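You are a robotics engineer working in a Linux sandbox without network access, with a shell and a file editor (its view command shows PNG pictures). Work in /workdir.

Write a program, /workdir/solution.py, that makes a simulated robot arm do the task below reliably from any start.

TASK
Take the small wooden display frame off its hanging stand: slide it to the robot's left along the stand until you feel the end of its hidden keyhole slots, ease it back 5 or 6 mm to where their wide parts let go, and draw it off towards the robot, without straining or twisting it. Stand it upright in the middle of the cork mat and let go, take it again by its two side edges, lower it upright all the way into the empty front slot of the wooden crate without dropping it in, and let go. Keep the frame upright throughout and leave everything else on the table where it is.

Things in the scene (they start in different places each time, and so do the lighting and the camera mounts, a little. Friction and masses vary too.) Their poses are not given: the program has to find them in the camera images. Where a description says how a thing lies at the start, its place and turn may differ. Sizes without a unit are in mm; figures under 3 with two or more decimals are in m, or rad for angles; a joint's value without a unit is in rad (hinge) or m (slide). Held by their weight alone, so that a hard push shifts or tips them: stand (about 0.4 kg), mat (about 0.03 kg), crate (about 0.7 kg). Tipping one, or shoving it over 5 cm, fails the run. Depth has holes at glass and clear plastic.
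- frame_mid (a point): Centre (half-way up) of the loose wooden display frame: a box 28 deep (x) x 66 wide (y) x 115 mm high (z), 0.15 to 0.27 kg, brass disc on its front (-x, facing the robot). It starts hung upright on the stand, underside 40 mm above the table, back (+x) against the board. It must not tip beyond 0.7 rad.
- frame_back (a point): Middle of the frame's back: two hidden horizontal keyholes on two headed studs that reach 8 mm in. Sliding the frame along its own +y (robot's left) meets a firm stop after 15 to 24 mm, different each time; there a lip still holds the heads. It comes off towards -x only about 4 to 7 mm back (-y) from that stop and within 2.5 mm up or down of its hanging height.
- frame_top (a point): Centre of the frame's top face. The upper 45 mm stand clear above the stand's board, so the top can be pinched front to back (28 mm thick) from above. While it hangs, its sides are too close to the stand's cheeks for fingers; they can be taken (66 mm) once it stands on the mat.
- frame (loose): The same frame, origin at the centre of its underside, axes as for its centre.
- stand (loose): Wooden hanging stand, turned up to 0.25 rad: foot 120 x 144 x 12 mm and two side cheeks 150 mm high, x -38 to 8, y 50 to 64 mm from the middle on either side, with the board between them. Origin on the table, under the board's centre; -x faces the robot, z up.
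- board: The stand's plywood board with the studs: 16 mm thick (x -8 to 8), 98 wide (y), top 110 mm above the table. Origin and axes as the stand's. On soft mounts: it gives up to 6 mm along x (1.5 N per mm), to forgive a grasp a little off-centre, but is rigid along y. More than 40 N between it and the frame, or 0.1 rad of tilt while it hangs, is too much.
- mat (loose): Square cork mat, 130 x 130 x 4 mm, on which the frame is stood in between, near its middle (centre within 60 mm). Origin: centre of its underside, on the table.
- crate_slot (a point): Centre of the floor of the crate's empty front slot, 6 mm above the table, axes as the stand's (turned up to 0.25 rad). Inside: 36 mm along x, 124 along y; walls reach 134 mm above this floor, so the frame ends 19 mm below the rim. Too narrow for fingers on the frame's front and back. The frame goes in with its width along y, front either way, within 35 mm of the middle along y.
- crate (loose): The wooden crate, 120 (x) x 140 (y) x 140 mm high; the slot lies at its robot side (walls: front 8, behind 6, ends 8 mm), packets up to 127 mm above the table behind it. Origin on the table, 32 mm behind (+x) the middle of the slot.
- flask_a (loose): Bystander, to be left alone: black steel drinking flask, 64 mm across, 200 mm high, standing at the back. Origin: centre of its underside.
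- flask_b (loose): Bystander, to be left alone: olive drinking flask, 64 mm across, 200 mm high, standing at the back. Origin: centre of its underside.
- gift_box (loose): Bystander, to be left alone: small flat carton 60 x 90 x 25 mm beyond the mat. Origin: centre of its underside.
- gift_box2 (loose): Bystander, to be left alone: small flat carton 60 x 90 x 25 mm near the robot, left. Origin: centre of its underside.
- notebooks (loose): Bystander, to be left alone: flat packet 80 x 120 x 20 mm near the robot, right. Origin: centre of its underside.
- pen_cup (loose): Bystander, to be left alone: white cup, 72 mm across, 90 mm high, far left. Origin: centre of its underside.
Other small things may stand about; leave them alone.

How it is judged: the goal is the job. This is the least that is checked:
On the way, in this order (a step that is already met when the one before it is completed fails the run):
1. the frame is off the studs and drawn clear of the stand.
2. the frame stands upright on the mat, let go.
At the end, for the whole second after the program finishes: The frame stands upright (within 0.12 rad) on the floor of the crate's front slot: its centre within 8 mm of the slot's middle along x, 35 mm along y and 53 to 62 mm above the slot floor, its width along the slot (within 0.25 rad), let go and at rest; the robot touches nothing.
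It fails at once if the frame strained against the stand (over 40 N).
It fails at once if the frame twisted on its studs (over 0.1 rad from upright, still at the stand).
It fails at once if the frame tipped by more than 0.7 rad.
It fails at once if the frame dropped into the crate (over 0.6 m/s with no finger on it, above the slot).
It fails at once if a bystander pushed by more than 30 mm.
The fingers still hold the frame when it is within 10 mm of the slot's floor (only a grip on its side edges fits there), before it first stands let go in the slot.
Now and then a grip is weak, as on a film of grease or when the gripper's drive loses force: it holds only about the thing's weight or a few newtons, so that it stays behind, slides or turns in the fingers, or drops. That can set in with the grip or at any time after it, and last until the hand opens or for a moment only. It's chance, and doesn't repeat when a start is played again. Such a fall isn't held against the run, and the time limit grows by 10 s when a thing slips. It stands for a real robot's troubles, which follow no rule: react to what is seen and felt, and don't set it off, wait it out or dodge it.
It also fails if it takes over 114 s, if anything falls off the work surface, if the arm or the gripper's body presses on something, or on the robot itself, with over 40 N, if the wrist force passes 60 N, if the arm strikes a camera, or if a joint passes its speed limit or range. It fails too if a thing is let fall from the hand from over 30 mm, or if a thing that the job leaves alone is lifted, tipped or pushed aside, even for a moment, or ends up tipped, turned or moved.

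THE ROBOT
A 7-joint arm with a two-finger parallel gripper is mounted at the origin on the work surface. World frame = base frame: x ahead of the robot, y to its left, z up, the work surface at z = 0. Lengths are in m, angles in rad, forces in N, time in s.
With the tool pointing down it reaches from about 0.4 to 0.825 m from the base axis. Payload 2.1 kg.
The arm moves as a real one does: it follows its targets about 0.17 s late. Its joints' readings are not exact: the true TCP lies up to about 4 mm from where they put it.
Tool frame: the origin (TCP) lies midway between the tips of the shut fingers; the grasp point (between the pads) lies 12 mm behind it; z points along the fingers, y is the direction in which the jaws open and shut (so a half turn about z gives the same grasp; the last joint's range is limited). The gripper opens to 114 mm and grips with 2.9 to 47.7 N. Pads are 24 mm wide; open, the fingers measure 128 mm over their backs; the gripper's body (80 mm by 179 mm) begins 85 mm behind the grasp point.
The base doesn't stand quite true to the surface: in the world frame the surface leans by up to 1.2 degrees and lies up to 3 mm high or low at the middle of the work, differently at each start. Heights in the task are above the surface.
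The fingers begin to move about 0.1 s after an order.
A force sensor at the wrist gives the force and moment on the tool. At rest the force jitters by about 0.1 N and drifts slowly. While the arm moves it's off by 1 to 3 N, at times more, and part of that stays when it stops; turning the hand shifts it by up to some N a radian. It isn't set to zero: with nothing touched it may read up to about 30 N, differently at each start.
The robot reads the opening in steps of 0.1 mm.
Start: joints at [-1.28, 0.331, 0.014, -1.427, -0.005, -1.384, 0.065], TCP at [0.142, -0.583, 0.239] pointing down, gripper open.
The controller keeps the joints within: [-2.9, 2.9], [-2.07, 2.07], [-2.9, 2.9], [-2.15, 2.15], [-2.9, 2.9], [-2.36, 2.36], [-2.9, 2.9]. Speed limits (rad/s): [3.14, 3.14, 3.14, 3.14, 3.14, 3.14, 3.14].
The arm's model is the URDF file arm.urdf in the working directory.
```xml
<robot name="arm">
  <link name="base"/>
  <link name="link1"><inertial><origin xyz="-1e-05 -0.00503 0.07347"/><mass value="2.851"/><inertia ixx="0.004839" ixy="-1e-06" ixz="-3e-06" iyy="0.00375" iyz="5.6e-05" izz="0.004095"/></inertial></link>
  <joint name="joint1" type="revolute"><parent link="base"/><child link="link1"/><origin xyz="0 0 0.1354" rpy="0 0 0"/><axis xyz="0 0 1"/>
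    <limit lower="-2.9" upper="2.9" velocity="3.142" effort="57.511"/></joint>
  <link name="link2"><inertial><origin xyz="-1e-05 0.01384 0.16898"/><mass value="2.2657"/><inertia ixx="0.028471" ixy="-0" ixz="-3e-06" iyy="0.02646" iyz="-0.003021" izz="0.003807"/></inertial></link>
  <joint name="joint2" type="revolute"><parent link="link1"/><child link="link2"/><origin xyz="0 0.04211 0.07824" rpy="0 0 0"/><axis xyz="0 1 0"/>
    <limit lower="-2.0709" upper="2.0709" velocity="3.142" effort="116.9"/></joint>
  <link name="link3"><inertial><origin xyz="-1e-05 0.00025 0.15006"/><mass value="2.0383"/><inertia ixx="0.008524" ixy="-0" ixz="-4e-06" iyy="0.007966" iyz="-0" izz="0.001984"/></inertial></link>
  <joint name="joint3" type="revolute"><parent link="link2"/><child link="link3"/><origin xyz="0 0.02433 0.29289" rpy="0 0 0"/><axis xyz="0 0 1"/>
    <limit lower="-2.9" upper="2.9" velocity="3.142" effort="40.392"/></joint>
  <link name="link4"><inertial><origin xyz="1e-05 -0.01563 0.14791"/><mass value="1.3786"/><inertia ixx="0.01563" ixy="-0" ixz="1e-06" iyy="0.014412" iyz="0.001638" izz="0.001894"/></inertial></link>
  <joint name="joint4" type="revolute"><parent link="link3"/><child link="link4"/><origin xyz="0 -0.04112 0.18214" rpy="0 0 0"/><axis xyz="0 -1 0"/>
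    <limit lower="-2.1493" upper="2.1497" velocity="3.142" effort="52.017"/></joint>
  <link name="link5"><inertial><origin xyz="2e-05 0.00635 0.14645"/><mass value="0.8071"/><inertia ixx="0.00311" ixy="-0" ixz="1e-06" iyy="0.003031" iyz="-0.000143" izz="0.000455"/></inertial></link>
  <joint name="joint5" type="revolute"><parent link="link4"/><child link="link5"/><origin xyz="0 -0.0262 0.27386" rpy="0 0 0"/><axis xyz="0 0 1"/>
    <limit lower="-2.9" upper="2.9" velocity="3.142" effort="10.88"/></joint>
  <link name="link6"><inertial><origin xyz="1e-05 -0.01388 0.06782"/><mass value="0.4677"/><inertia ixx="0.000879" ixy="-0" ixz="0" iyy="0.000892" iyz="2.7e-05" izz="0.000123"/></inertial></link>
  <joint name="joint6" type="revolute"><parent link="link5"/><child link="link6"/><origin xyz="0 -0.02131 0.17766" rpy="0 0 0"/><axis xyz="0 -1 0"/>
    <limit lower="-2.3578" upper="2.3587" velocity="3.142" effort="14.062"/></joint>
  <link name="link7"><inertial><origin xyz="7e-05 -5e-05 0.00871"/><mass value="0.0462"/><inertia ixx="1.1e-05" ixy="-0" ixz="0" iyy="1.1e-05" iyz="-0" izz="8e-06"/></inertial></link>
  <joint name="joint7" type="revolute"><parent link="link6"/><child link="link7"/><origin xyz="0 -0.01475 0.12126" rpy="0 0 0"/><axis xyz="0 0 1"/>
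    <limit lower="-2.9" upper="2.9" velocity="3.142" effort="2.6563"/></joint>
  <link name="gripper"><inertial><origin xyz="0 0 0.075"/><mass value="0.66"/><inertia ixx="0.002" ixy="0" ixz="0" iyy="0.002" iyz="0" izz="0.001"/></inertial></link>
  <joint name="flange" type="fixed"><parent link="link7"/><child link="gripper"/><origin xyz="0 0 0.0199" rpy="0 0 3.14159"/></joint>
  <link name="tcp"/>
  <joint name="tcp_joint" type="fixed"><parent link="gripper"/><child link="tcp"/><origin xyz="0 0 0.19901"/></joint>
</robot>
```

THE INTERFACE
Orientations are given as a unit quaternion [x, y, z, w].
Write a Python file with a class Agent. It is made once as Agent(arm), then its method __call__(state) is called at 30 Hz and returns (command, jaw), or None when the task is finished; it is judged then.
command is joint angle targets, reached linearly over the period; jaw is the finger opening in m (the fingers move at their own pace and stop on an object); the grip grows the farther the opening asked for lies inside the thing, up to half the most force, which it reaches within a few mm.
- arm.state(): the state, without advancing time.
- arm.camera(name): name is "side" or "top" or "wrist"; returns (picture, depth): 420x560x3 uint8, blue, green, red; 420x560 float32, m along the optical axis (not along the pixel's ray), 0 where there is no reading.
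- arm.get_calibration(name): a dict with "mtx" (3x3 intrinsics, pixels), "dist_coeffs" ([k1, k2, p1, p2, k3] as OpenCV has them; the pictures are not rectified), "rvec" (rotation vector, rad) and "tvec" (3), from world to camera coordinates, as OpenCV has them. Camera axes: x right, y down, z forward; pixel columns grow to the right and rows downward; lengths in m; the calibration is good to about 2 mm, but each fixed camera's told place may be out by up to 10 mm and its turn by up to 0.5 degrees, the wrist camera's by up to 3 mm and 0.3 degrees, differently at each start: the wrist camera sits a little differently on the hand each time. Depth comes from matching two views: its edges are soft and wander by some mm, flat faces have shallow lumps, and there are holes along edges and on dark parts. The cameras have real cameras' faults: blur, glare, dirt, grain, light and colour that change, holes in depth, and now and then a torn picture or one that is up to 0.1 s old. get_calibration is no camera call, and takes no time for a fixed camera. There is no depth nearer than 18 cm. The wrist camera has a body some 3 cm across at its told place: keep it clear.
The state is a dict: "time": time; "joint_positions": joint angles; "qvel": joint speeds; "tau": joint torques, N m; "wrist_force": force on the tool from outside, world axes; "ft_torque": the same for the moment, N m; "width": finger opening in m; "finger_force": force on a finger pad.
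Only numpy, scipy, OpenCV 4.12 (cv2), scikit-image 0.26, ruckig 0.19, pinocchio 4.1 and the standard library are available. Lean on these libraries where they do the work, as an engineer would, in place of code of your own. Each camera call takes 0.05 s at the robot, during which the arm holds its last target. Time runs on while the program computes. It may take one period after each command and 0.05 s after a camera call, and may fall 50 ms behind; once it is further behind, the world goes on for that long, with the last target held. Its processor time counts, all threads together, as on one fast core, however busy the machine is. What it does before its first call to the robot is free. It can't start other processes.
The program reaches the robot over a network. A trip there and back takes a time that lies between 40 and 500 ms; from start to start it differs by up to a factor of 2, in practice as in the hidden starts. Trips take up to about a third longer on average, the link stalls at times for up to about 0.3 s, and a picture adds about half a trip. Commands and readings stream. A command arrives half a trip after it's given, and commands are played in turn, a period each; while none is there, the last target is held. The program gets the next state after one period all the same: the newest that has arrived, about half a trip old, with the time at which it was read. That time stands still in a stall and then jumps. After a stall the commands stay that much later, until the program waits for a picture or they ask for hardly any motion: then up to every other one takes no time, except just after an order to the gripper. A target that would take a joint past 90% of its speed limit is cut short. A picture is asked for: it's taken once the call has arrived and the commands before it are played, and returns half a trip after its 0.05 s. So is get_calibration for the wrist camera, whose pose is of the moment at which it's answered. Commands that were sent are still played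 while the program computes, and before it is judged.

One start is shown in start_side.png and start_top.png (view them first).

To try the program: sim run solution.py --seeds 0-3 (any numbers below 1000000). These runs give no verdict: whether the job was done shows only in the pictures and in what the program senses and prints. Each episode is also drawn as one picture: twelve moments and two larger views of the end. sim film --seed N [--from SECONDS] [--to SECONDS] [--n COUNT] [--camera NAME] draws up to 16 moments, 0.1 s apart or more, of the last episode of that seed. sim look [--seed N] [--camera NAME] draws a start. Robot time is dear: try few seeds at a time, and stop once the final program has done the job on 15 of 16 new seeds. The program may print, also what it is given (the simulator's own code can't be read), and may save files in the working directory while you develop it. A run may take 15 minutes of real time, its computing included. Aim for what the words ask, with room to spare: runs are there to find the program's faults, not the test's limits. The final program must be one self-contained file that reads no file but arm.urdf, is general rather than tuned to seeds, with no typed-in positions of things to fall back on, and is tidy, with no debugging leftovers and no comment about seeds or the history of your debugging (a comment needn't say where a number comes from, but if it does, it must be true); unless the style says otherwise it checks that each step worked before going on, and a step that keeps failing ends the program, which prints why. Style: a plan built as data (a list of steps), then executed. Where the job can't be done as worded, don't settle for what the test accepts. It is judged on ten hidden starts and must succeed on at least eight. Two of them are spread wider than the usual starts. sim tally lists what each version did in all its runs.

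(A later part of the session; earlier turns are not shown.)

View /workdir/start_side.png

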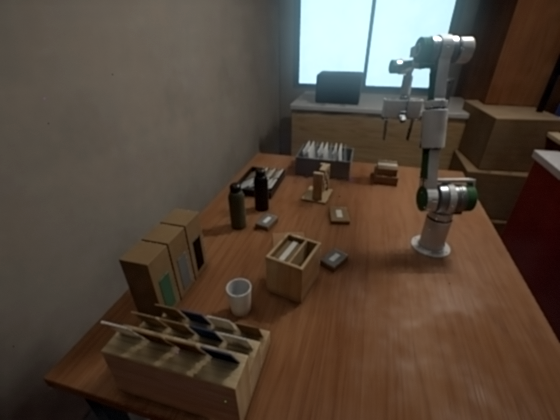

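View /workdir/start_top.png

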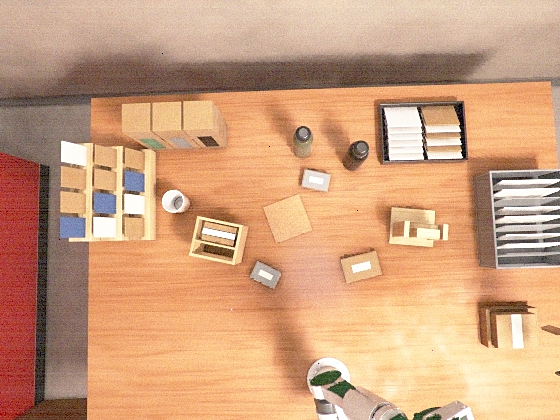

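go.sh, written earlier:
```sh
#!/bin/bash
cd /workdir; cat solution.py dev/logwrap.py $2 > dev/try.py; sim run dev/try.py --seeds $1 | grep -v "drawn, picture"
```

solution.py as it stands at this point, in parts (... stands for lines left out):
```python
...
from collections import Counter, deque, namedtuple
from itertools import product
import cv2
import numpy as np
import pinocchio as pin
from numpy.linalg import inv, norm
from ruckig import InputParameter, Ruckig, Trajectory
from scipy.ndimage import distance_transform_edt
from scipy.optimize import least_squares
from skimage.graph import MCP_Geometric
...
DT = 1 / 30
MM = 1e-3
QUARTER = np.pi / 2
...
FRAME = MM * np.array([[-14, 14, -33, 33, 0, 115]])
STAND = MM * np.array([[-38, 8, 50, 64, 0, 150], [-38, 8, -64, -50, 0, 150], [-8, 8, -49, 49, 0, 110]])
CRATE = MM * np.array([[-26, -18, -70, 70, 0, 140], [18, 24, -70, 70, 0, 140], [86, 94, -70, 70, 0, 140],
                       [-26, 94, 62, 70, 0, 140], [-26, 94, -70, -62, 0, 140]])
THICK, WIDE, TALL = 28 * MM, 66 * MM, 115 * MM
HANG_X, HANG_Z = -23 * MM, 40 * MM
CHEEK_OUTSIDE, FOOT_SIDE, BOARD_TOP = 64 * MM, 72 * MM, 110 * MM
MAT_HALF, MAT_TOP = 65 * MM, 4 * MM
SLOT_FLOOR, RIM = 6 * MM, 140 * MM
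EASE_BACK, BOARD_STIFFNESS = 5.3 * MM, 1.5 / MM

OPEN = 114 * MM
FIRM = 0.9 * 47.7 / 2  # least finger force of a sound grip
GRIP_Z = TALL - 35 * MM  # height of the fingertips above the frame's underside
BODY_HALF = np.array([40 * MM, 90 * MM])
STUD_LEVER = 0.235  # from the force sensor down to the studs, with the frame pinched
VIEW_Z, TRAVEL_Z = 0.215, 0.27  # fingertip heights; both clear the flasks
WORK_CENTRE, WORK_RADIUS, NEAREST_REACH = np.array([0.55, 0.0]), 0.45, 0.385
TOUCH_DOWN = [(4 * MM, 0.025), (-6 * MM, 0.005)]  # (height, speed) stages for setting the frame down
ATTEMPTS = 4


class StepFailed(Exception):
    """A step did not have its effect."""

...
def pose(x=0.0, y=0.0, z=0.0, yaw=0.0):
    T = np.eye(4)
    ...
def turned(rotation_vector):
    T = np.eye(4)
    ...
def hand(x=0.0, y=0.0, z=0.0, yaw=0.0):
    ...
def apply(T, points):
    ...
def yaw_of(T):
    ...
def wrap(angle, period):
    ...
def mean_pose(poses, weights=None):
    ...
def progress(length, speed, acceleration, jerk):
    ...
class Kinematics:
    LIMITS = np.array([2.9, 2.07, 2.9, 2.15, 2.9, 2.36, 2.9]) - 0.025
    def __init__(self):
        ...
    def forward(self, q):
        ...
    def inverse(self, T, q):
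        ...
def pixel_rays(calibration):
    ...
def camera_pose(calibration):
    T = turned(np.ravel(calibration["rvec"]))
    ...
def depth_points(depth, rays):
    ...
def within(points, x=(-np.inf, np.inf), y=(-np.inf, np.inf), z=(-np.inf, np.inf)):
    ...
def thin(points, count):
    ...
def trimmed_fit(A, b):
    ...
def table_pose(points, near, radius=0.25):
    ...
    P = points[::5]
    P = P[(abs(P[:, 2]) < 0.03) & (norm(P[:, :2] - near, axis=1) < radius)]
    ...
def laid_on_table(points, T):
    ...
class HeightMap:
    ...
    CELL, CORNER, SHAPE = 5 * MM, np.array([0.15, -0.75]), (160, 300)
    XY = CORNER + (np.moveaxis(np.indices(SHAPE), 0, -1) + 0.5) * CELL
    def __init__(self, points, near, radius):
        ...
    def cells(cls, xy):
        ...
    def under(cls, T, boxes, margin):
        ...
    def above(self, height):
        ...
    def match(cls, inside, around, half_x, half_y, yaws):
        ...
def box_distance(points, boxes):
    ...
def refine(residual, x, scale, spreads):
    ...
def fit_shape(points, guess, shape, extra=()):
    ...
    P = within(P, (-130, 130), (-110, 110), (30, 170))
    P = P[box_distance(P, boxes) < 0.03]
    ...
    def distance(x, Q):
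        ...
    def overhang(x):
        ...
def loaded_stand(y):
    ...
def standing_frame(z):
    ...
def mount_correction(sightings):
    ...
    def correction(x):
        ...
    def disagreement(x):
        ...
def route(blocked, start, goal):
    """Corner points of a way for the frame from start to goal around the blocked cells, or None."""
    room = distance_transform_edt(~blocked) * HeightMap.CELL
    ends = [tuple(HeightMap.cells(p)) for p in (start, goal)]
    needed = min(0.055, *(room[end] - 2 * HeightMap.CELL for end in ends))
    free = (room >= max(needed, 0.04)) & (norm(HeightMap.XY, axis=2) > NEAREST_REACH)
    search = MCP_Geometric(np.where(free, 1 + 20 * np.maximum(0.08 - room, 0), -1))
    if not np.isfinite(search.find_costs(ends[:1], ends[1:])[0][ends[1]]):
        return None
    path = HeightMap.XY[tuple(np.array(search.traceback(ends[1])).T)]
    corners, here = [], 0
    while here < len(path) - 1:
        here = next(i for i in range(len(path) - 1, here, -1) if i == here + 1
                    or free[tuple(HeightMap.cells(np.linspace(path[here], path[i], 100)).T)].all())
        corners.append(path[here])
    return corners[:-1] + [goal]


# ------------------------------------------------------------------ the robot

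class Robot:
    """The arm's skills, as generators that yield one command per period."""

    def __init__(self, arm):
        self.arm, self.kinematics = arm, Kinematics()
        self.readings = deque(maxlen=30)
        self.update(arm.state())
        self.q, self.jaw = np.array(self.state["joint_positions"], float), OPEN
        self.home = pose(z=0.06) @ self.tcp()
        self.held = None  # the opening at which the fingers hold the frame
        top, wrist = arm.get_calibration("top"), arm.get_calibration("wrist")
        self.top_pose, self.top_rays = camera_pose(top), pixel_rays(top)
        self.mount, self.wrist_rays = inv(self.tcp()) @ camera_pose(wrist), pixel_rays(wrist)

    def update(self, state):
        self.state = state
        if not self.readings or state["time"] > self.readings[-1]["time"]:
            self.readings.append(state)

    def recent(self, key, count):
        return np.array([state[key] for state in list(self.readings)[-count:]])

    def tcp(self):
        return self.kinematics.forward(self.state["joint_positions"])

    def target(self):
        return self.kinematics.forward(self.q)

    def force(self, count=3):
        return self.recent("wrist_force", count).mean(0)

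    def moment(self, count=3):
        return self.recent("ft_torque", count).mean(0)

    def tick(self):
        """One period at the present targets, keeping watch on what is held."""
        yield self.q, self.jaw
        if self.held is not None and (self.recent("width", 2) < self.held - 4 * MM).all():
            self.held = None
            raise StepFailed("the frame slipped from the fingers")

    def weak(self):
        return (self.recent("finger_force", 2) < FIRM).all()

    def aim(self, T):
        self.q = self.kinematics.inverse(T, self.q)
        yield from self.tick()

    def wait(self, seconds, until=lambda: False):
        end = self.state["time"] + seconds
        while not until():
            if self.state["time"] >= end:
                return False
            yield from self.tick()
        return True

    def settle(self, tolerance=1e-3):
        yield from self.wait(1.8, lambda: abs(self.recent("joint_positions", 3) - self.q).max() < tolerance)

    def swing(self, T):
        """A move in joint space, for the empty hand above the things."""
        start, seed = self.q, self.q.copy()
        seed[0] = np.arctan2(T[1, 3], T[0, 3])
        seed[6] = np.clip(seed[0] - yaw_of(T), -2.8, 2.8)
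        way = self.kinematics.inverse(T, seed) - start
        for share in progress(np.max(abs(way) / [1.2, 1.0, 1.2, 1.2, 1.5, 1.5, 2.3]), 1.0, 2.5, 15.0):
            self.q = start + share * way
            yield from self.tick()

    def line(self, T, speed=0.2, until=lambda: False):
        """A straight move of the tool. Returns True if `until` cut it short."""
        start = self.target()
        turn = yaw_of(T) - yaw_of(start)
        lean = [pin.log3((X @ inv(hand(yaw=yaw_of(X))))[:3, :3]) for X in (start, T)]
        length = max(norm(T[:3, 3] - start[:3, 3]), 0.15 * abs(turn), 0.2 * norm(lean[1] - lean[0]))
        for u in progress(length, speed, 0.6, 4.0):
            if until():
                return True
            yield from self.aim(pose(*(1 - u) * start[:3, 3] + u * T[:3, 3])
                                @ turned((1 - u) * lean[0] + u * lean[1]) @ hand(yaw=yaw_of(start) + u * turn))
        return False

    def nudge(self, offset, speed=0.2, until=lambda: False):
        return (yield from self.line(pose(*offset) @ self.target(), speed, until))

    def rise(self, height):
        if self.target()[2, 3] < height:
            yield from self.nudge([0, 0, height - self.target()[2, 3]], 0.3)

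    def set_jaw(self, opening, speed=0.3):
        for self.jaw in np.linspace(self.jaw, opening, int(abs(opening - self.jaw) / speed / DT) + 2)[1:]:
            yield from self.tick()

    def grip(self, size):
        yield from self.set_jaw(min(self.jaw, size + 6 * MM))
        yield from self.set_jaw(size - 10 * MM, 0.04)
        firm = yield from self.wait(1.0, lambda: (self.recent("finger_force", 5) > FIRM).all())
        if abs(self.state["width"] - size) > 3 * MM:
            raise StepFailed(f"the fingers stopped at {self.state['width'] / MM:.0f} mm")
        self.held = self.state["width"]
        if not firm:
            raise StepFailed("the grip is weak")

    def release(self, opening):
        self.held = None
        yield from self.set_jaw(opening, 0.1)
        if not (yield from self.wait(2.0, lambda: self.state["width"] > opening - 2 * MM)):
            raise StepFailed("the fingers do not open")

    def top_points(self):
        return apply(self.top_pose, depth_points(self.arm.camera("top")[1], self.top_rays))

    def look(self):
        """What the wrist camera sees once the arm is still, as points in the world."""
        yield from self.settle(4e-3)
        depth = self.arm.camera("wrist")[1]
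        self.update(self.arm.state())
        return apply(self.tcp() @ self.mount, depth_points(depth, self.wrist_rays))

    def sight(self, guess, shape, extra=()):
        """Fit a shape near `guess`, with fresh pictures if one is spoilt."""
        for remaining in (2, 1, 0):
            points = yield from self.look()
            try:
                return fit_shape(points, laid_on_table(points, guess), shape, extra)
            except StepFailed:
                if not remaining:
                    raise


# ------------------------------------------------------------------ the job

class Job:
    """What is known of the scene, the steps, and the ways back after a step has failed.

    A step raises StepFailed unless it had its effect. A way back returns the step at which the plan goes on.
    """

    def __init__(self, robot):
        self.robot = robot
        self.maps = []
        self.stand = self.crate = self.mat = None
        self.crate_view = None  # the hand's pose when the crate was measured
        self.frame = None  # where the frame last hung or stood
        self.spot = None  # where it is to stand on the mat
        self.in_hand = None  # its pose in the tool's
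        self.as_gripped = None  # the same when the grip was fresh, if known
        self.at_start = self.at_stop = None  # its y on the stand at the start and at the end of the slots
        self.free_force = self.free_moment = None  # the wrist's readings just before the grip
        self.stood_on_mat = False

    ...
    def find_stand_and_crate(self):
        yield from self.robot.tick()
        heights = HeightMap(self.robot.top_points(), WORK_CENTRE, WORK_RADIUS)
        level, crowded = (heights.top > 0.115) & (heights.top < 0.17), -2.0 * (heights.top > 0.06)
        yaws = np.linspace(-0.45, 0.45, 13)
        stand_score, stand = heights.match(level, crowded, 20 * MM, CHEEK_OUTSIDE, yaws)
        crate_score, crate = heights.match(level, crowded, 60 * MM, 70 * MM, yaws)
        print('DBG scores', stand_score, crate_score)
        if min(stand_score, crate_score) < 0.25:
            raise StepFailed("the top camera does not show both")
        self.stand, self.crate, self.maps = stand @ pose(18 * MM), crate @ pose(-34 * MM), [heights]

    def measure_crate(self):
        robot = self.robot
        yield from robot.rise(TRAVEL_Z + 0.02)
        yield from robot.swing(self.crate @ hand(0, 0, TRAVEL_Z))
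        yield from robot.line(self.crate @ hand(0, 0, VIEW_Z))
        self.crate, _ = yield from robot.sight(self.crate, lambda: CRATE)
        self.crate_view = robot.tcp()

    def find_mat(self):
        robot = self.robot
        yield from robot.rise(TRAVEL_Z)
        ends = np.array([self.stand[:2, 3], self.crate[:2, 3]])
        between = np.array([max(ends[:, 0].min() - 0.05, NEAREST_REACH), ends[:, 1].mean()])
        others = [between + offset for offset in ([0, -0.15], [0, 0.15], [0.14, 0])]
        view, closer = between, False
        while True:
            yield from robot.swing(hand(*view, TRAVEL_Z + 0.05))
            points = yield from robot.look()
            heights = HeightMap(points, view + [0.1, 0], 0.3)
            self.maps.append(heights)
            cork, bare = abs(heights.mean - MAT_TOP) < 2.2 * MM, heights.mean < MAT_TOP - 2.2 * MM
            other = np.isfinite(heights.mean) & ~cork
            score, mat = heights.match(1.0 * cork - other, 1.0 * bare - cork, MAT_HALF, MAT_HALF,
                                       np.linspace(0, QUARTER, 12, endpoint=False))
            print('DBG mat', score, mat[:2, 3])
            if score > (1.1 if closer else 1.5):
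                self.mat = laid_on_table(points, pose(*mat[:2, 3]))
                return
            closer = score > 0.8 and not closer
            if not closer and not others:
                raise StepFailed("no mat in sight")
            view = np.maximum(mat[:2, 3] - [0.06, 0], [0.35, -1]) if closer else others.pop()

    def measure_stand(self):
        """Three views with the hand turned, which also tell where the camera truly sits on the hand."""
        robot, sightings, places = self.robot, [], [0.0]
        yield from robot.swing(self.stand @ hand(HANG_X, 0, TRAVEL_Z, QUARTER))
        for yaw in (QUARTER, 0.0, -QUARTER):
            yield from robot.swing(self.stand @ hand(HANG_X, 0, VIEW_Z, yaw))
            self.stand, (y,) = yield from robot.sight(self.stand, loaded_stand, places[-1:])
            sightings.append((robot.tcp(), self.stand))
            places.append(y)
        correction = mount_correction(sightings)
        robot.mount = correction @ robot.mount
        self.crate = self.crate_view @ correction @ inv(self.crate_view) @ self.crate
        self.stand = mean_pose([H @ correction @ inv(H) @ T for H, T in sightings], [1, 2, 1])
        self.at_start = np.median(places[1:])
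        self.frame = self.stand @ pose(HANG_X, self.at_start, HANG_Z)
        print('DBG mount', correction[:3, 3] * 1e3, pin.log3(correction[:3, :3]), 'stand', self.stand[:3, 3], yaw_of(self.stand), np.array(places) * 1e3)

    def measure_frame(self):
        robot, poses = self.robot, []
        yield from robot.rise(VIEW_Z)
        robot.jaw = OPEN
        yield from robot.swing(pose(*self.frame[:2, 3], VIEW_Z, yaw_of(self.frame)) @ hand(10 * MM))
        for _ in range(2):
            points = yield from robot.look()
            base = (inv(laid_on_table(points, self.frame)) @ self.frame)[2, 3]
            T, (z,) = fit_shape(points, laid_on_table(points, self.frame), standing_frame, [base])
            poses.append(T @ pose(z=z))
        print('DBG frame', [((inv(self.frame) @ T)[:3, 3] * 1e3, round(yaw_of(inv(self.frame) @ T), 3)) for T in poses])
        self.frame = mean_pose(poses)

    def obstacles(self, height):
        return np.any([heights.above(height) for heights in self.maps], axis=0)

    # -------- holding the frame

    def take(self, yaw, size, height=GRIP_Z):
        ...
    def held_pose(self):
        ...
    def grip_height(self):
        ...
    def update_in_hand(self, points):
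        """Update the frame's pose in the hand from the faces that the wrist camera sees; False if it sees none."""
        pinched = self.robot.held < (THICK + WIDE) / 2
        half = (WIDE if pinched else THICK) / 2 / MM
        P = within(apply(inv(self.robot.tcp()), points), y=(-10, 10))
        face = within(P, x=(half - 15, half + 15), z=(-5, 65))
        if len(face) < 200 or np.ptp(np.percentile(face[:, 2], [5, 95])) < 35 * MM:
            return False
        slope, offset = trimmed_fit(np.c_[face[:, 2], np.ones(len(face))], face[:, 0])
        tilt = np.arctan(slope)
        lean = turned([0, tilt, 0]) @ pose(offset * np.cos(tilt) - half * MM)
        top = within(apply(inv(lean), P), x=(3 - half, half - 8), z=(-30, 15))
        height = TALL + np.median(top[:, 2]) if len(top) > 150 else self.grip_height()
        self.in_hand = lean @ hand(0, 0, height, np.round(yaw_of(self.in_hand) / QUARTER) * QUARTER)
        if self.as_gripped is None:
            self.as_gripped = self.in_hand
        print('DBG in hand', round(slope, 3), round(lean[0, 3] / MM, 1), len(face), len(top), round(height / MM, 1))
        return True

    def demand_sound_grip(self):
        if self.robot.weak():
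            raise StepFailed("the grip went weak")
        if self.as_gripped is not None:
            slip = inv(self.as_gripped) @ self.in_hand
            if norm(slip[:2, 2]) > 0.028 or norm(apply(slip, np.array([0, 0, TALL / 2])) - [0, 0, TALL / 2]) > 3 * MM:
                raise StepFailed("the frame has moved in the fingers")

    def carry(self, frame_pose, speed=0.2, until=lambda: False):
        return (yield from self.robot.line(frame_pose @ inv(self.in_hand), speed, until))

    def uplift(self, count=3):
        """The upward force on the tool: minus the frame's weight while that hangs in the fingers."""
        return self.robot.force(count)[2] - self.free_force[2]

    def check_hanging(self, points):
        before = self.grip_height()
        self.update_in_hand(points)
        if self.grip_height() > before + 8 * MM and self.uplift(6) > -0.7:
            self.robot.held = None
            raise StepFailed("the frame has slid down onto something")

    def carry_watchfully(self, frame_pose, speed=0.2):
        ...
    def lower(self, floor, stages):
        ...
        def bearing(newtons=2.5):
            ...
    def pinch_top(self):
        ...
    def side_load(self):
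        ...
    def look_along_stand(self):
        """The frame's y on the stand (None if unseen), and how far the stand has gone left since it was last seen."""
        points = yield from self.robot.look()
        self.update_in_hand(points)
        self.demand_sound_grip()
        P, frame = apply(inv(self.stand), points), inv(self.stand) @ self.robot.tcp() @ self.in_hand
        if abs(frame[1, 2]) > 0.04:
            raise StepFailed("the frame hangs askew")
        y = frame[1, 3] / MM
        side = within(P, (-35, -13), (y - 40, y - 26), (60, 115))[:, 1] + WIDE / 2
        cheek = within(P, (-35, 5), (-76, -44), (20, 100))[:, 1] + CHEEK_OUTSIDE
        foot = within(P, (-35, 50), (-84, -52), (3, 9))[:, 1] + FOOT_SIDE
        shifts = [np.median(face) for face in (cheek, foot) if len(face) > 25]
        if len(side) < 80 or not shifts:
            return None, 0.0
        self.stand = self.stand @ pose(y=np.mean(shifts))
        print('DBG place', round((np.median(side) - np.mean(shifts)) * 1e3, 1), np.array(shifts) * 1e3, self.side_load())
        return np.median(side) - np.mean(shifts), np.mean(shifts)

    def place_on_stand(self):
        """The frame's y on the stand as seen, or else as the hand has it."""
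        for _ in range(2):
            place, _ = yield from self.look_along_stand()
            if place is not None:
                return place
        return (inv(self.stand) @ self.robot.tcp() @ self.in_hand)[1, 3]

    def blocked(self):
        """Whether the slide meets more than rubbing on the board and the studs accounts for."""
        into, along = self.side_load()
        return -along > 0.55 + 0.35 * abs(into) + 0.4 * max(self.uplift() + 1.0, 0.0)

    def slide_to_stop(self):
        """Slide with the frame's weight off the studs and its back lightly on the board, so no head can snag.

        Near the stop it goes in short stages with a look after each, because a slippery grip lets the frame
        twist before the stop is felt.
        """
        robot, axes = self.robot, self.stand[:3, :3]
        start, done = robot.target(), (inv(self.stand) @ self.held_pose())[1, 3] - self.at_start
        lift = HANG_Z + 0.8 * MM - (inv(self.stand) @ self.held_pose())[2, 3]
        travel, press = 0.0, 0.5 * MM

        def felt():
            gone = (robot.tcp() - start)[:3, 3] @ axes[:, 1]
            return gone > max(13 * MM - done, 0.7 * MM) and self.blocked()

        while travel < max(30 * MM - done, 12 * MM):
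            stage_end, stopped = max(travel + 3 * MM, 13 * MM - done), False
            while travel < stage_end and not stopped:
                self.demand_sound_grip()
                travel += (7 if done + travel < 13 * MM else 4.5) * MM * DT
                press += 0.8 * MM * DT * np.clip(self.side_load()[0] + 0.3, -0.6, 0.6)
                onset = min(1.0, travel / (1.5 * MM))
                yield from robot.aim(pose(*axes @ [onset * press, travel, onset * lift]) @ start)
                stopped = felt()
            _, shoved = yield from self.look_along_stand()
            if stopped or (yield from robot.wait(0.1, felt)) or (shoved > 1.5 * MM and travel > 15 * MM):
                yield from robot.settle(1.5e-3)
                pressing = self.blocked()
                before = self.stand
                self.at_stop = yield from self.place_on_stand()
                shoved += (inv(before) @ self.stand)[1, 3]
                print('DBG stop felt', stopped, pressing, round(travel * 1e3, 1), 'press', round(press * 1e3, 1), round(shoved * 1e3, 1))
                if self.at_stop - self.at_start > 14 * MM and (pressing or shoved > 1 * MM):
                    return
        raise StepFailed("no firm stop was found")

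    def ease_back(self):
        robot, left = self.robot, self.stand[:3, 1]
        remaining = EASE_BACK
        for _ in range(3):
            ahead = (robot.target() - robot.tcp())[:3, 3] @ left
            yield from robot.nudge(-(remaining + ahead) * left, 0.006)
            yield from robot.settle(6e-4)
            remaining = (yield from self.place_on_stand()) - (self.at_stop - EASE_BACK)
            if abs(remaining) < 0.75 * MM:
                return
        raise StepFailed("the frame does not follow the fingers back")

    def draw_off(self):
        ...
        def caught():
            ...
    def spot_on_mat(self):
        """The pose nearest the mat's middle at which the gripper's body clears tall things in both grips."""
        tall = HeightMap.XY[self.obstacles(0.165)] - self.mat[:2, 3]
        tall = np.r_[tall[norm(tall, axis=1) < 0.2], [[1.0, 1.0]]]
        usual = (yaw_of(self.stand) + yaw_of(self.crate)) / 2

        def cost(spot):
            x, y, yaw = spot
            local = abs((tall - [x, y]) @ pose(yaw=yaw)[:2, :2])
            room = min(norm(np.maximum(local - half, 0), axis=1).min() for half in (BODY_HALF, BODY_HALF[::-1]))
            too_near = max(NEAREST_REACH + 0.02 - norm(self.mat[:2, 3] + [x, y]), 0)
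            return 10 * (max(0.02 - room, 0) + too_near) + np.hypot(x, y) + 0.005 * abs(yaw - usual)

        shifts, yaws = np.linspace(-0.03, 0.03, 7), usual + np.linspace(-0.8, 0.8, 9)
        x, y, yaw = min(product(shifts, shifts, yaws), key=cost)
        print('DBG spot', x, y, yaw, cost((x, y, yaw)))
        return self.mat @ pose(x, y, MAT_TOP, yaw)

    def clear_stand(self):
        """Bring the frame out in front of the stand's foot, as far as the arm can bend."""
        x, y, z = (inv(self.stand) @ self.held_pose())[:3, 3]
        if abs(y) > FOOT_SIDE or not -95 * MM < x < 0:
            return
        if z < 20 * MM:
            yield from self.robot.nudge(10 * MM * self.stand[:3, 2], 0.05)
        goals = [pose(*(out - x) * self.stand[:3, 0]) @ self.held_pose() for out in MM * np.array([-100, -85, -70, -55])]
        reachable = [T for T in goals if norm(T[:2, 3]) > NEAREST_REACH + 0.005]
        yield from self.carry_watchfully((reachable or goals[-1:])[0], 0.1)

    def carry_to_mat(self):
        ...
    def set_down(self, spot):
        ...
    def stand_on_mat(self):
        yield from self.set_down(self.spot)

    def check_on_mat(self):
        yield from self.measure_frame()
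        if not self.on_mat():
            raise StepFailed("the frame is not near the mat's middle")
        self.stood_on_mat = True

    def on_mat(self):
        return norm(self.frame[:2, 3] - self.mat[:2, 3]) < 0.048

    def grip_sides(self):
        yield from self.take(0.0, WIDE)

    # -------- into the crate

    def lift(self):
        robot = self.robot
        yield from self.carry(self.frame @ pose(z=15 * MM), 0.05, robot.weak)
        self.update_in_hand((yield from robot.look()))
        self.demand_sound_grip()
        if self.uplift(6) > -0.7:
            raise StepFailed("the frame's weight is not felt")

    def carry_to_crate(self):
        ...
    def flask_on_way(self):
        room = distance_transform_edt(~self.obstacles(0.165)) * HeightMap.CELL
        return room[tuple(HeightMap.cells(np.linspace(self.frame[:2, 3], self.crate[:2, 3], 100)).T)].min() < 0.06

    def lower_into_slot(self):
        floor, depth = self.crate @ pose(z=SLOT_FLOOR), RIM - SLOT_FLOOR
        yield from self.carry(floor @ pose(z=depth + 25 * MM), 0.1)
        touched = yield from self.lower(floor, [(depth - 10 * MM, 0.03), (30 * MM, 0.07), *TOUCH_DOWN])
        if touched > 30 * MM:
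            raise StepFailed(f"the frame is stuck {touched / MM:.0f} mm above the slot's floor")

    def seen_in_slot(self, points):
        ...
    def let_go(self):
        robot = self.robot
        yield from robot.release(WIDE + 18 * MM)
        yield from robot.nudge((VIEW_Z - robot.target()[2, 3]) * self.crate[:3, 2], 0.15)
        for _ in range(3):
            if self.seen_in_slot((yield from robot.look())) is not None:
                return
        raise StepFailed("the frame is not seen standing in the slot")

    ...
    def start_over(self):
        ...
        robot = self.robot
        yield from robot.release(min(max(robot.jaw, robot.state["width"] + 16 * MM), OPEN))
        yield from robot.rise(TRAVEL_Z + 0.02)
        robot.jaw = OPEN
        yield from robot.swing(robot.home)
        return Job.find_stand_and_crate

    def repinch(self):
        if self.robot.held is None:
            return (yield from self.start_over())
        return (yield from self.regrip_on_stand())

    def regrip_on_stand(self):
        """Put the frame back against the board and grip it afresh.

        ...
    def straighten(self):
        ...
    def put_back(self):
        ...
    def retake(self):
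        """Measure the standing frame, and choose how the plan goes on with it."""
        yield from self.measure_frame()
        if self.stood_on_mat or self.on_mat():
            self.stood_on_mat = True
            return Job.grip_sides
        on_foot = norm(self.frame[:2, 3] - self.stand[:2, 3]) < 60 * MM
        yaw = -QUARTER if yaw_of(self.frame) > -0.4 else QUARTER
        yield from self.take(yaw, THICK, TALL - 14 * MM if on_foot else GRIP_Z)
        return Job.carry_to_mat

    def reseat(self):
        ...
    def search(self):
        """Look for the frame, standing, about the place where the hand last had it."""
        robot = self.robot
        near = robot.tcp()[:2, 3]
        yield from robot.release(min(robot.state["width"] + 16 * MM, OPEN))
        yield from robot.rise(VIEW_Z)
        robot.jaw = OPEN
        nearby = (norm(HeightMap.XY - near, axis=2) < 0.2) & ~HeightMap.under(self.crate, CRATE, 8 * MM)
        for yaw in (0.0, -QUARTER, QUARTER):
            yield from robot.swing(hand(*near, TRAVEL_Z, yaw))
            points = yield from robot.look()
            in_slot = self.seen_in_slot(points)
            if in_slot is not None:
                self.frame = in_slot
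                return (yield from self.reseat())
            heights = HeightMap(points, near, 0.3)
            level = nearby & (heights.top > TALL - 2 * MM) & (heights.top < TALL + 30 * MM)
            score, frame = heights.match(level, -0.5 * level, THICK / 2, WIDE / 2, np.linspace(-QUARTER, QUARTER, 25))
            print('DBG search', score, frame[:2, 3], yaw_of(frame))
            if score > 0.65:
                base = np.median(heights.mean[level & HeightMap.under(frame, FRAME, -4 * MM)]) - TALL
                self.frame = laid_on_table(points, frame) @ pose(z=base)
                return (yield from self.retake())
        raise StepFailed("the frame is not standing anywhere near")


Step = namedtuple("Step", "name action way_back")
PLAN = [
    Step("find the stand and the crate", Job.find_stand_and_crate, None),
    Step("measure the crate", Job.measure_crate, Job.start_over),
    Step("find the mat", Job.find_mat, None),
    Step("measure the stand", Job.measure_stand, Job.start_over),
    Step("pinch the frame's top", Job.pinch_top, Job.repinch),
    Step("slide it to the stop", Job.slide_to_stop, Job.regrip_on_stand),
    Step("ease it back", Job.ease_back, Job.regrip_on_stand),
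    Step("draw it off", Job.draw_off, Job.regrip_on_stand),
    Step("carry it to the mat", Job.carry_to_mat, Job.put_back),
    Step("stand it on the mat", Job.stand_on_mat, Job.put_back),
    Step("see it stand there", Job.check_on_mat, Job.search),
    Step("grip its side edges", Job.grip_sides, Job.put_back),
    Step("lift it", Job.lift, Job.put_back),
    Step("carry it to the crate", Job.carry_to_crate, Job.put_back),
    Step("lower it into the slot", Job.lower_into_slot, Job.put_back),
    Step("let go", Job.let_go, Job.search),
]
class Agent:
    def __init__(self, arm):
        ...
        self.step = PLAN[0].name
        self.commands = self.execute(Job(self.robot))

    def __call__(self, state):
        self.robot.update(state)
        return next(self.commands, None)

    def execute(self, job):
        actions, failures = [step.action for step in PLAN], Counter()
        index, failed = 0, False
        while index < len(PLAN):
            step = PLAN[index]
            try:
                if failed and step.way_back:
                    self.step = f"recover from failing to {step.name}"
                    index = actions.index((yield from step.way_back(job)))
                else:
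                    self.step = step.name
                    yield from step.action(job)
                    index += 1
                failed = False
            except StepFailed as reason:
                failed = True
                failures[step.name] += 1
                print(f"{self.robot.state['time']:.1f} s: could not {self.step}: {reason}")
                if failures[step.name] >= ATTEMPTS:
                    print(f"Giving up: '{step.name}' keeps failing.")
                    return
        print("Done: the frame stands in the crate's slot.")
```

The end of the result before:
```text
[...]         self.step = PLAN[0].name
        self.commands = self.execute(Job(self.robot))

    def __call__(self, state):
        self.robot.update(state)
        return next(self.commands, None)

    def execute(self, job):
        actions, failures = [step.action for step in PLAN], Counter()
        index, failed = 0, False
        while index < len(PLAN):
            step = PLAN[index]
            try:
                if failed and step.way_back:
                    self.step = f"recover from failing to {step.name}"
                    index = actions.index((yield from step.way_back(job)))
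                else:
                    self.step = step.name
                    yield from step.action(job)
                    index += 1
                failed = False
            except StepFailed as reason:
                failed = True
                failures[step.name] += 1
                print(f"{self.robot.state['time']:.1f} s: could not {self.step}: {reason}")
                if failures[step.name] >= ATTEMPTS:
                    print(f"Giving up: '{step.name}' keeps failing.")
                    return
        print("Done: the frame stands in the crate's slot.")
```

```bash
cd /workdir; cp solution.py dev/solution_dbg.py; python - <<'E'
import re
s=open('solution.py').read()
s=''.join(l for l in s.splitlines(True) if "print('DBG" not in l)
def rep(a,b):
    global s
    assert s.count(a)==1,(s.count(a),a)
    s=s.replace(a,b)
def between(a,b,new):
    global s
    i=s.index(a); j=s.index(b,i); s=s[:i]+new+s[j:]
between("    def find_mat","    def measure_stand",'''    def mat_from(self, view):
        """The best match for the mat, which shows in depth as a low step, with the hand above `view`."""
        yield from self.robot.swing(hand(*view, TRAVEL_Z + 0.05))
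        points = yield from self.robot.look()
        heights = HeightMap(points, view + [0.1, 0], 0.3)
        self.maps.append(heights)
        cork, bare = abs(heights.mean - MAT_TOP) < 2.2 * MM, heights.mean < MAT_TOP - 2.2 * MM
        other = np.isfinite(heights.mean) & ~cork
        score, mat = heights.match(1.0 * cork - other, 1.0 * bare - cork, MAT_HALF, MAT_HALF,
                                   np.linspace(0, QUARTER, 12, endpoint=False))
        return score, laid_on_table(points, pose(*mat[:2, 3])) if score > 0.8 else None

    def find_mat(self):
        yield from self.robot.rise(TRAVEL_Z)
        ends = np.array([self.stand[:2, 3], self.crate[:2, 3]])
        between = np.array([max(ends[:, 0].min() - 0.05, NEAREST_REACH), ends[:, 1].mean()])
        for offset in ([0, 0], [0.14, 0], [0, 0.15], [0, -0.15]):
            score, self.mat = yield from self.mat_from(between + offset)
            if 0.8 < score < 1.5:  # partly hidden: look again from right above it
                score, self.mat = yield from self.mat_from(self.mat[:2, 3] - [0.06, 0])
            if score > 1.1:
                return
        raise StepFailed("no mat in sight")

''')
between("    def measure_frame","    def obstacles",'''    def measure_frame(self):
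        robot, poses = self.robot, []
        yield from robot.rise(VIEW_Z)
        robot.jaw = OPEN
        yield from robot.swing(pose(*self.frame[:2, 3], VIEW_Z, yaw_of(self.frame)) @ hand(10 * MM))
        for _ in range(2):
            T, (z,) = yield from robot.sight(self.frame, standing_frame, [self.footing])
            poses.append(T @ pose(z=z))
        self.frame = mean_pose(poses)

''')
rep("        self.spot = None  # where","        self.footing = MAT_TOP  # the height above the table at which it stood\n        self.spot = None  # where")
rep('''        yield from self.set_down(self.spot)
''','''        yield from self.set_down(self.spot)
        self.footing = MAT_TOP
''')
rep('''                base = np.median(heights.mean[level & HeightMap.under(frame, FRAME, -4 * MM)]) - TALL
                self.frame = laid_on_table(points, frame) @ pose(z=base)''','''                self.footing = np.median(heights.mean[level & HeightMap.under(frame, FRAME, -4 * MM)]) - TALL
                self.frame = laid_on_table(points, frame) @ pose(z=self.footing)''')
rep('''        pinched = self.robot.held < (THICK + WIDE) / 2
        half = (WIDE if pinched else THICK) / 2 / MM
        P = within(apply(inv(self.robot.tcp()), points), y=(-10, 10))
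''','''        pinched = self.robot.held < (THICK + WIDE) / 2
        half, across = np.array([WIDE, THICK] if pinched else [THICK, WIDE]) / 2 / MM
        P = within(apply(inv(self.robot.tcp()), points), y=(4 - across, across - 4))
''')
rep('if len(top) > 150 else self.grip_height()','if len(top) > 250 else self.grip_height()')
rep('''            if norm(slip[:2, 2]) > 0.028 or norm(apply(slip, np.array([0, 0, TALL / 2])) - [0, 0, TALL / 2]) > 3 * MM:''',
'''            middle = np.array([0, 0, TALL / 2])
            if norm(slip[:2, 2]) > 0.028 or norm(apply(slip, middle) - middle) > 3.3 * MM:''')
rep('''    def check_hanging(self, points):
''','''    def check_hanging(self, points):
        """Fail if the frame has sunk in the fingers and its weight is no longer felt."""
''')
rep('''"""The frame's y on the stand (None if unseen), and how far the stand has gone left since it was last seen."""''','''"""The frame's y on the stand (None if unseen), and how far left the stand has gone since the last look."""''')
between("    def slide_to_stop","    def ease_back",'''    def slide_to_stop(self):
        """Slide with the frame's weight off the studs and its back lightly on the board, so no head can snag.

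        Near the stop it goes in short stages with a look after each, because a slippery grip lets the frame
        twist before the stop is felt.
        """
        robot, axes, start = self.robot, self.stand[:3, :3], self.robot.target()
        _, y, z = (inv(self.stand) @ self.held_pose())[:3, 3]
        clear_way = self.at_start + SLIDE_MIN - 2 * MM - y  # no stop can lie within this
        longest = max(self.at_start + SLIDE_MAX + 6 * MM - y, 12 * MM)
        travel, press, lift = 0.0, 0.5 * MM, HANG_Z + 0.8 * MM - z

        def felt():
            return (robot.tcp() - start)[:3, 3] @ axes[:, 1] > max(clear_way, 0.7 * MM) and self.blocked()

        while travel < longest:
            stage_end, stopped = max(travel + 3 * MM, clear_way), False
            while travel < stage_end and not stopped:
                self.demand_sound_grip()
                travel += (7 if travel < clear_way else 4.5) * MM * DT
                press += 0.8 * MM * DT * np.clip(self.side_load()[0] + 0.3, -0.6, 0.6)
                onset = min(1.0, travel / (1.5 * MM))
                yield from robot.aim(pose(*axes @ [onset * press, travel, onset * lift]) @ start)
                stopped = felt()
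            before = self.stand
            yield from self.look_along_stand()
            shoved = travel > clear_way + 2 * MM and self.stand_shift(before) > 1.5 * MM
            if stopped or shoved or (yield from robot.wait(0.1, felt)):
                yield from robot.settle(1.5e-3)
                firm = self.blocked()
                self.at_stop = yield from self.place_on_stand()
                slid = self.at_stop - self.at_start
                if slid > SLIDE_MIN - 1 * MM and (firm or self.stand_shift(before) > 1 * MM):
                    return f"met it after {slid / MM:.1f} mm"
        raise StepFailed("no firm stop was found")

''')
rep('''"""The frame's y on the stand (None if unseen), and how far left the stand has gone since the last look."""''','''"""Check the grip and update the stand's pose; returns the frame's y on it, or None if that is not seen."""''')
rep("            return None, 0.0\n","            return None\n")
rep("        return np.median(side) - np.mean(shifts), np.mean(shifts)\n",'''        return np.median(side) - np.mean(shifts)

    def stand_shift(self, before):
        """How far left the stand has gone from an earlier pose."""
        return (inv(before) @ self.stand)[1, 3]
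''')
rep("place, _ = yield from self.look_along_stand()","place = yield from self.look_along_stand()")
rep('''            if abs(remaining) < 0.75 * MM:
                return
''','''            if abs(remaining) < 0.75 * MM:
                return f"by {(EASE_BACK - remaining) / MM:.1f} mm"
''')
rep("EASE_BACK, BOARD_STIFFNESS = 5.3 * MM, 1.5 / MM","SLIDE_MIN, SLIDE_MAX, EASE_BACK = 15 * MM, 24 * MM, 5.4 * MM\nBOARD_STIFFNESS = 1.5 / MM")
rep('''        goals = [pose(*(out - x) * self.stand[:3, 0]) @ self.held_pose() for out in MM * np.array([-100, -85, -70, -55])]
''','''        goals = [pose(*(out * MM - x) * self.stand[:3, 0]) @ self.held_pose() for out in (-100, -85, -70, -55)]
''')
rep('''        if not self.on_mat():
            raise StepFailed("the frame is not near the mat's middle")
        self.stood_on_mat = True

    def on_mat(self):
        return norm(self.frame[:2, 3] - self.mat[:2, 3]) < 0.048
''','''        if self.off_middle() > MAT_MIDDLE:
            raise StepFailed("the frame is not near the mat's middle")
        self.stood_on_mat = True
        return f"{self.off_middle() / MM:.0f} mm from the middle"

    def off_middle(self):
        return norm(self.frame[:2, 3] - self.mat[:2, 3])
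''')
rep("if self.stood_on_mat or self.on_mat():","if self.stood_on_mat or self.off_middle() < MAT_MIDDLE / 2:")
rep("MAT_HALF, MAT_TOP = 65 * MM, 4 * MM","MAT_HALF, MAT_TOP, MAT_MIDDLE = 65 * MM, 4 * MM, 48 * MM")
rep('''above the slot's floor")
''','''above the slot's floor")
        return f"felt the floor {touched / MM:+.1f} mm from where expected"
''')
rep('''            if self.seen_in_slot((yield from robot.look())) is not None:
                return
''','''            seen = self.seen_in_slot((yield from robot.look()))
            if seen is not None:
                x, y, _ = (inv(self.crate) @ seen)[:3, 3] / MM
                return f"it stands at x {x:+.1f}, y {y:+.1f} mm from the slot's middle"
''')
rep('''    A step raises StepFailed unless it had its effect. A way back returns the step at which the plan goes on.''','''    A step raises StepFailed unless it had its effect, and may return a note on how it went. A way back returns
    the step at which the plan goes on.''')
rep("yield from self.wait(1.0, lambda: (self.recent(\"finger_force\", 5) > FIRM).all())","yield from self.wait(1.4, lambda: (self.recent(\"finger_force\", 5) > FIRM).all())")
rep('''    def repinch(self):
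''','''    def repinch(self):
        """Grip afresh if the fingers are on the frame, otherwise start over."""
''')
rep('''    def lift(self):
''','''    def lift(self):
        """Lift the frame a little and see that the grip holds before it is taken higher."""
''')
rep('''        tall = np.r_[tall[norm(tall, axis=1) < 0.2], [[1.0, 1.0]]]
''','''        tall = tall[norm(tall, axis=1) < 0.2]
''')
rep('''            room = min(norm(np.maximum(local - half, 0), axis=1).min() for half in (BODY_HALF, BODY_HALF[::-1]))
''','''            room = min(norm(np.maximum(local - half, 0), axis=1).min(initial=1.0)
                       for half in (BODY_HALF, BODY_HALF[::-1]))
''')
s=s.replace("self.obstacles(0.165)","self.obstacles(TALL_THINGS)")
rep("VIEW_Z, TRAVEL_Z = 0.215, 0.27  # fingertip heights; both clear the flasks\n","VIEW_Z, TRAVEL_Z = 0.215, 0.27  # fingertip heights; both clear the flasks\nTALL_THINGS = 0.165  # what stands higher may meet the gripper's body or the lifted frame\n")
rep("WORK_CENTRE, WORK_RADIUS, NEAREST_REACH = np.array([0.55, 0.0]), 0.45, 0.385","WORK_CENTRE, WORK_RADIUS = np.array([0.55, 0.0]), 0.45  # the part of the table to which its plane is fitted\nNEAREST_REACH = 0.385")
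between("    def execute",'        print("Done','''    def report(self, text):
        print(f"{self.robot.state['time']:5.1f} s  {text}")

    def execute(self, job):
        """Run the plan. After a failure, take the step's way back, or repeat the step if it has none."""
        actions, failures = [step.action for step in PLAN], Counter()
        index, failed = 0, False
        while index < len(PLAN):
            step = PLAN[index]
            try:
                if failed and step.way_back:
                    self.step = f"recover from failing to {step.name}"
                    index = actions.index((yield from step.way_back(job)))
                else:
                    self.step = step.name
                    note = yield from step.action(job)
                    if note:
                        self.report(f"{step.name}: {note}")
                    index += 1
                failed = False
            except StepFailed as reason:
                failed = True
                failures[step.name] += 1
                self.report(f"could not {self.step}: {reason}")
                if failures[step.name] >= ATTEMPTS:
                    self.report(f"giving up: '{step.name}' keeps failing")
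                    return
''')
rep('''        print("Done: the frame stands in the crate's slot.")''','''        self.report("done")''')
open('solution.py','w').write(s)
E
awk 'length>120' solution.py; grep -n DBG solution.py; python -m pyflakes solution.py 2>/dev/null; for n in $(grep -oP "def \K\w+" solution.py); do c=$(grep -cw $n solution.py); [ $c -lt 2 ] && echo unused $n; done; sed -n 1,50p solution.py
mk(){ (echo "FAULTS=$2"; cat dev/inject.py; echo "$3") > dev/inj_$1.py; }
mk e '[("carry it to the mat",0.0,"drop")]'
mk f '[("stand it on the mat",0.3,"drop"),("lower it into the slot",0.3,"drop")]'
mv data/r*.pkl old/; dev/go.sh 41 dev/inj_e.py; dev/go.sh 42 dev/inj_f.py
```

```text
unused wrap
unused __call__
"""Take the display frame off its keyhole stand, stand it on the mat, re-grip it and file it in the crate.

The top camera finds the stand and the crate roughly. Everything precise comes from the wrist camera's depth,
fitted with the things' known shapes, and from the wrist force. PLAN, at the end, lists the steps.
"""
from collections import Counter, deque, namedtuple
from itertools import product

import cv2
import numpy as np
import pinocchio as pin
from numpy.linalg import inv, norm
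from ruckig import InputParameter, Ruckig, Trajectory
from scipy.ndimage import distance_transform_edt
from scipy.optimize import least_squares
from skimage.graph import MCP_Geometric

cv2.setNumThreads(1)

DT = 1 / 30
MM = 1e-3
QUARTER = np.pi / 2

# Shapes are rows of boxes (x0, x1, y0, y1, z0, z1). The crate's is about the middle of its slot.
FRAME = MM * np.array([[-14, 14, -33, 33, 0, 115]])
STAND = MM * np.array([[-38, 8, 50, 64, 0, 150], [-38, 8, -64, -50, 0, 150], [-8, 8, -49, 49, 0, 110]])
CRATE = MM * np.array([[-26, -18, -70, 70, 0, 140], [18, 24, -70, 70, 0, 140], [86, 94, -70, 70, 0, 140],
                       [-26, 94, 62, 70, 0, 140], [-26, 94, -70, -62, 0, 140]])
THICK, WIDE, TALL = 28 * MM, 66 * MM, 115 * MM
HANG_X, HANG_Z = -23 * MM, 40 * MM
CHEEK_OUTSIDE, FOOT_SIDE, BOARD_TOP = 64 * MM, 72 * MM, 110 * MM
MAT_HALF, MAT_TOP, MAT_MIDDLE = 65 * MM, 4 * MM, 48 * MM
SLOT_FLOOR, RIM = 6 * MM, 140 * MM
SLIDE_MIN, SLIDE_MAX, EASE_BACK = 15 * MM, 24 * MM, 5.4 * MM
BOARD_STIFFNESS = 1.5 / MM

OPEN = 114 * MM
FIRM = 0.9 * 47.7 / 2  # least finger force of a sound grip
GRIP_Z = TALL - 35 * MM  # height of the fingertips above the frame's underside
BODY_HALF = np.array([40 * MM, 90 * MM])
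STUD_LEVER = 0.235  # from the force sensor down to the studs, with the frame pinched
VIEW_Z, TRAVEL_Z = 0.215, 0.27  # fingertip heights; both clear the flasks
TALL_THINGS = 0.165  # what stands higher may meet the gripper's body or the lifted frame
WORK_CENTRE, WORK_RADIUS = np.array([0.55, 0.0]), 0.45  # the part of the table to which its plane is fitted
NEAREST_REACH = 0.385
TOUCH_DOWN = [(4 * MM, 0.025), (-6 * MM, 0.005)]  # (height, speed) stages for setting the frame down
ATTEMPTS = 4


class StepFailed(Exception):
seed 41: ran (57.79 s, 2.38 s of it while the program computed)
  peaks (forces smoothed over 0.04 s; joint_speed as a share of its limit): {'wrist_N': 6.29, 'joint_speed': 0.75}
  printed:
     25.7 s  slide it to the stop: met it after 19.4 mm
     27.6 s  ease it back: by 5.0 mm
    INJECT drop carry it to the mat 30.4917
     31.8 s  could not carry it to the mat: the frame slipped from the fingers
     40.7 s  could not recover from failing to carry it to the mat: the frame is not standing anywhere near
     48.5 s  could not recover from failing to carry it to the mat: the frame is not standing anywhere near
     56.2 s  could not recover from failing to carry it to the mat: the frame is not standing anywhere near
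     56.2 s  giving up: 'carry it to the mat' keeps failing
    LOG data/r72863.pkl t 55.8
1 run
seed 42: ran (66.37 s, 0.81 s of it while the program computed)
  peaks (forces smoothed over 0.04 s; joint_speed as a share of its limit): {'wrist_N': 10.45, 'joint_speed': 0.72}
  printed:
     26.4 s  slide it to the stop: met it after 22.2 mm
     29.1 s  ease it back: by 5.5 mm
    INJECT drop stand it on the mat 36.6833
     42.2 s  see it stand there: 9 mm from the middle
    INJECT drop lower it into the slot 52.0167
     52.9 s  could not lower it into the slot: the frame slipped from the fingers
     64.9 s  let go: it stands at x -1.6, y -3.5 mm from the slot's middle
     64.9 s  done
    LOG data/r61378.pkl t 64.5417
1 run
```

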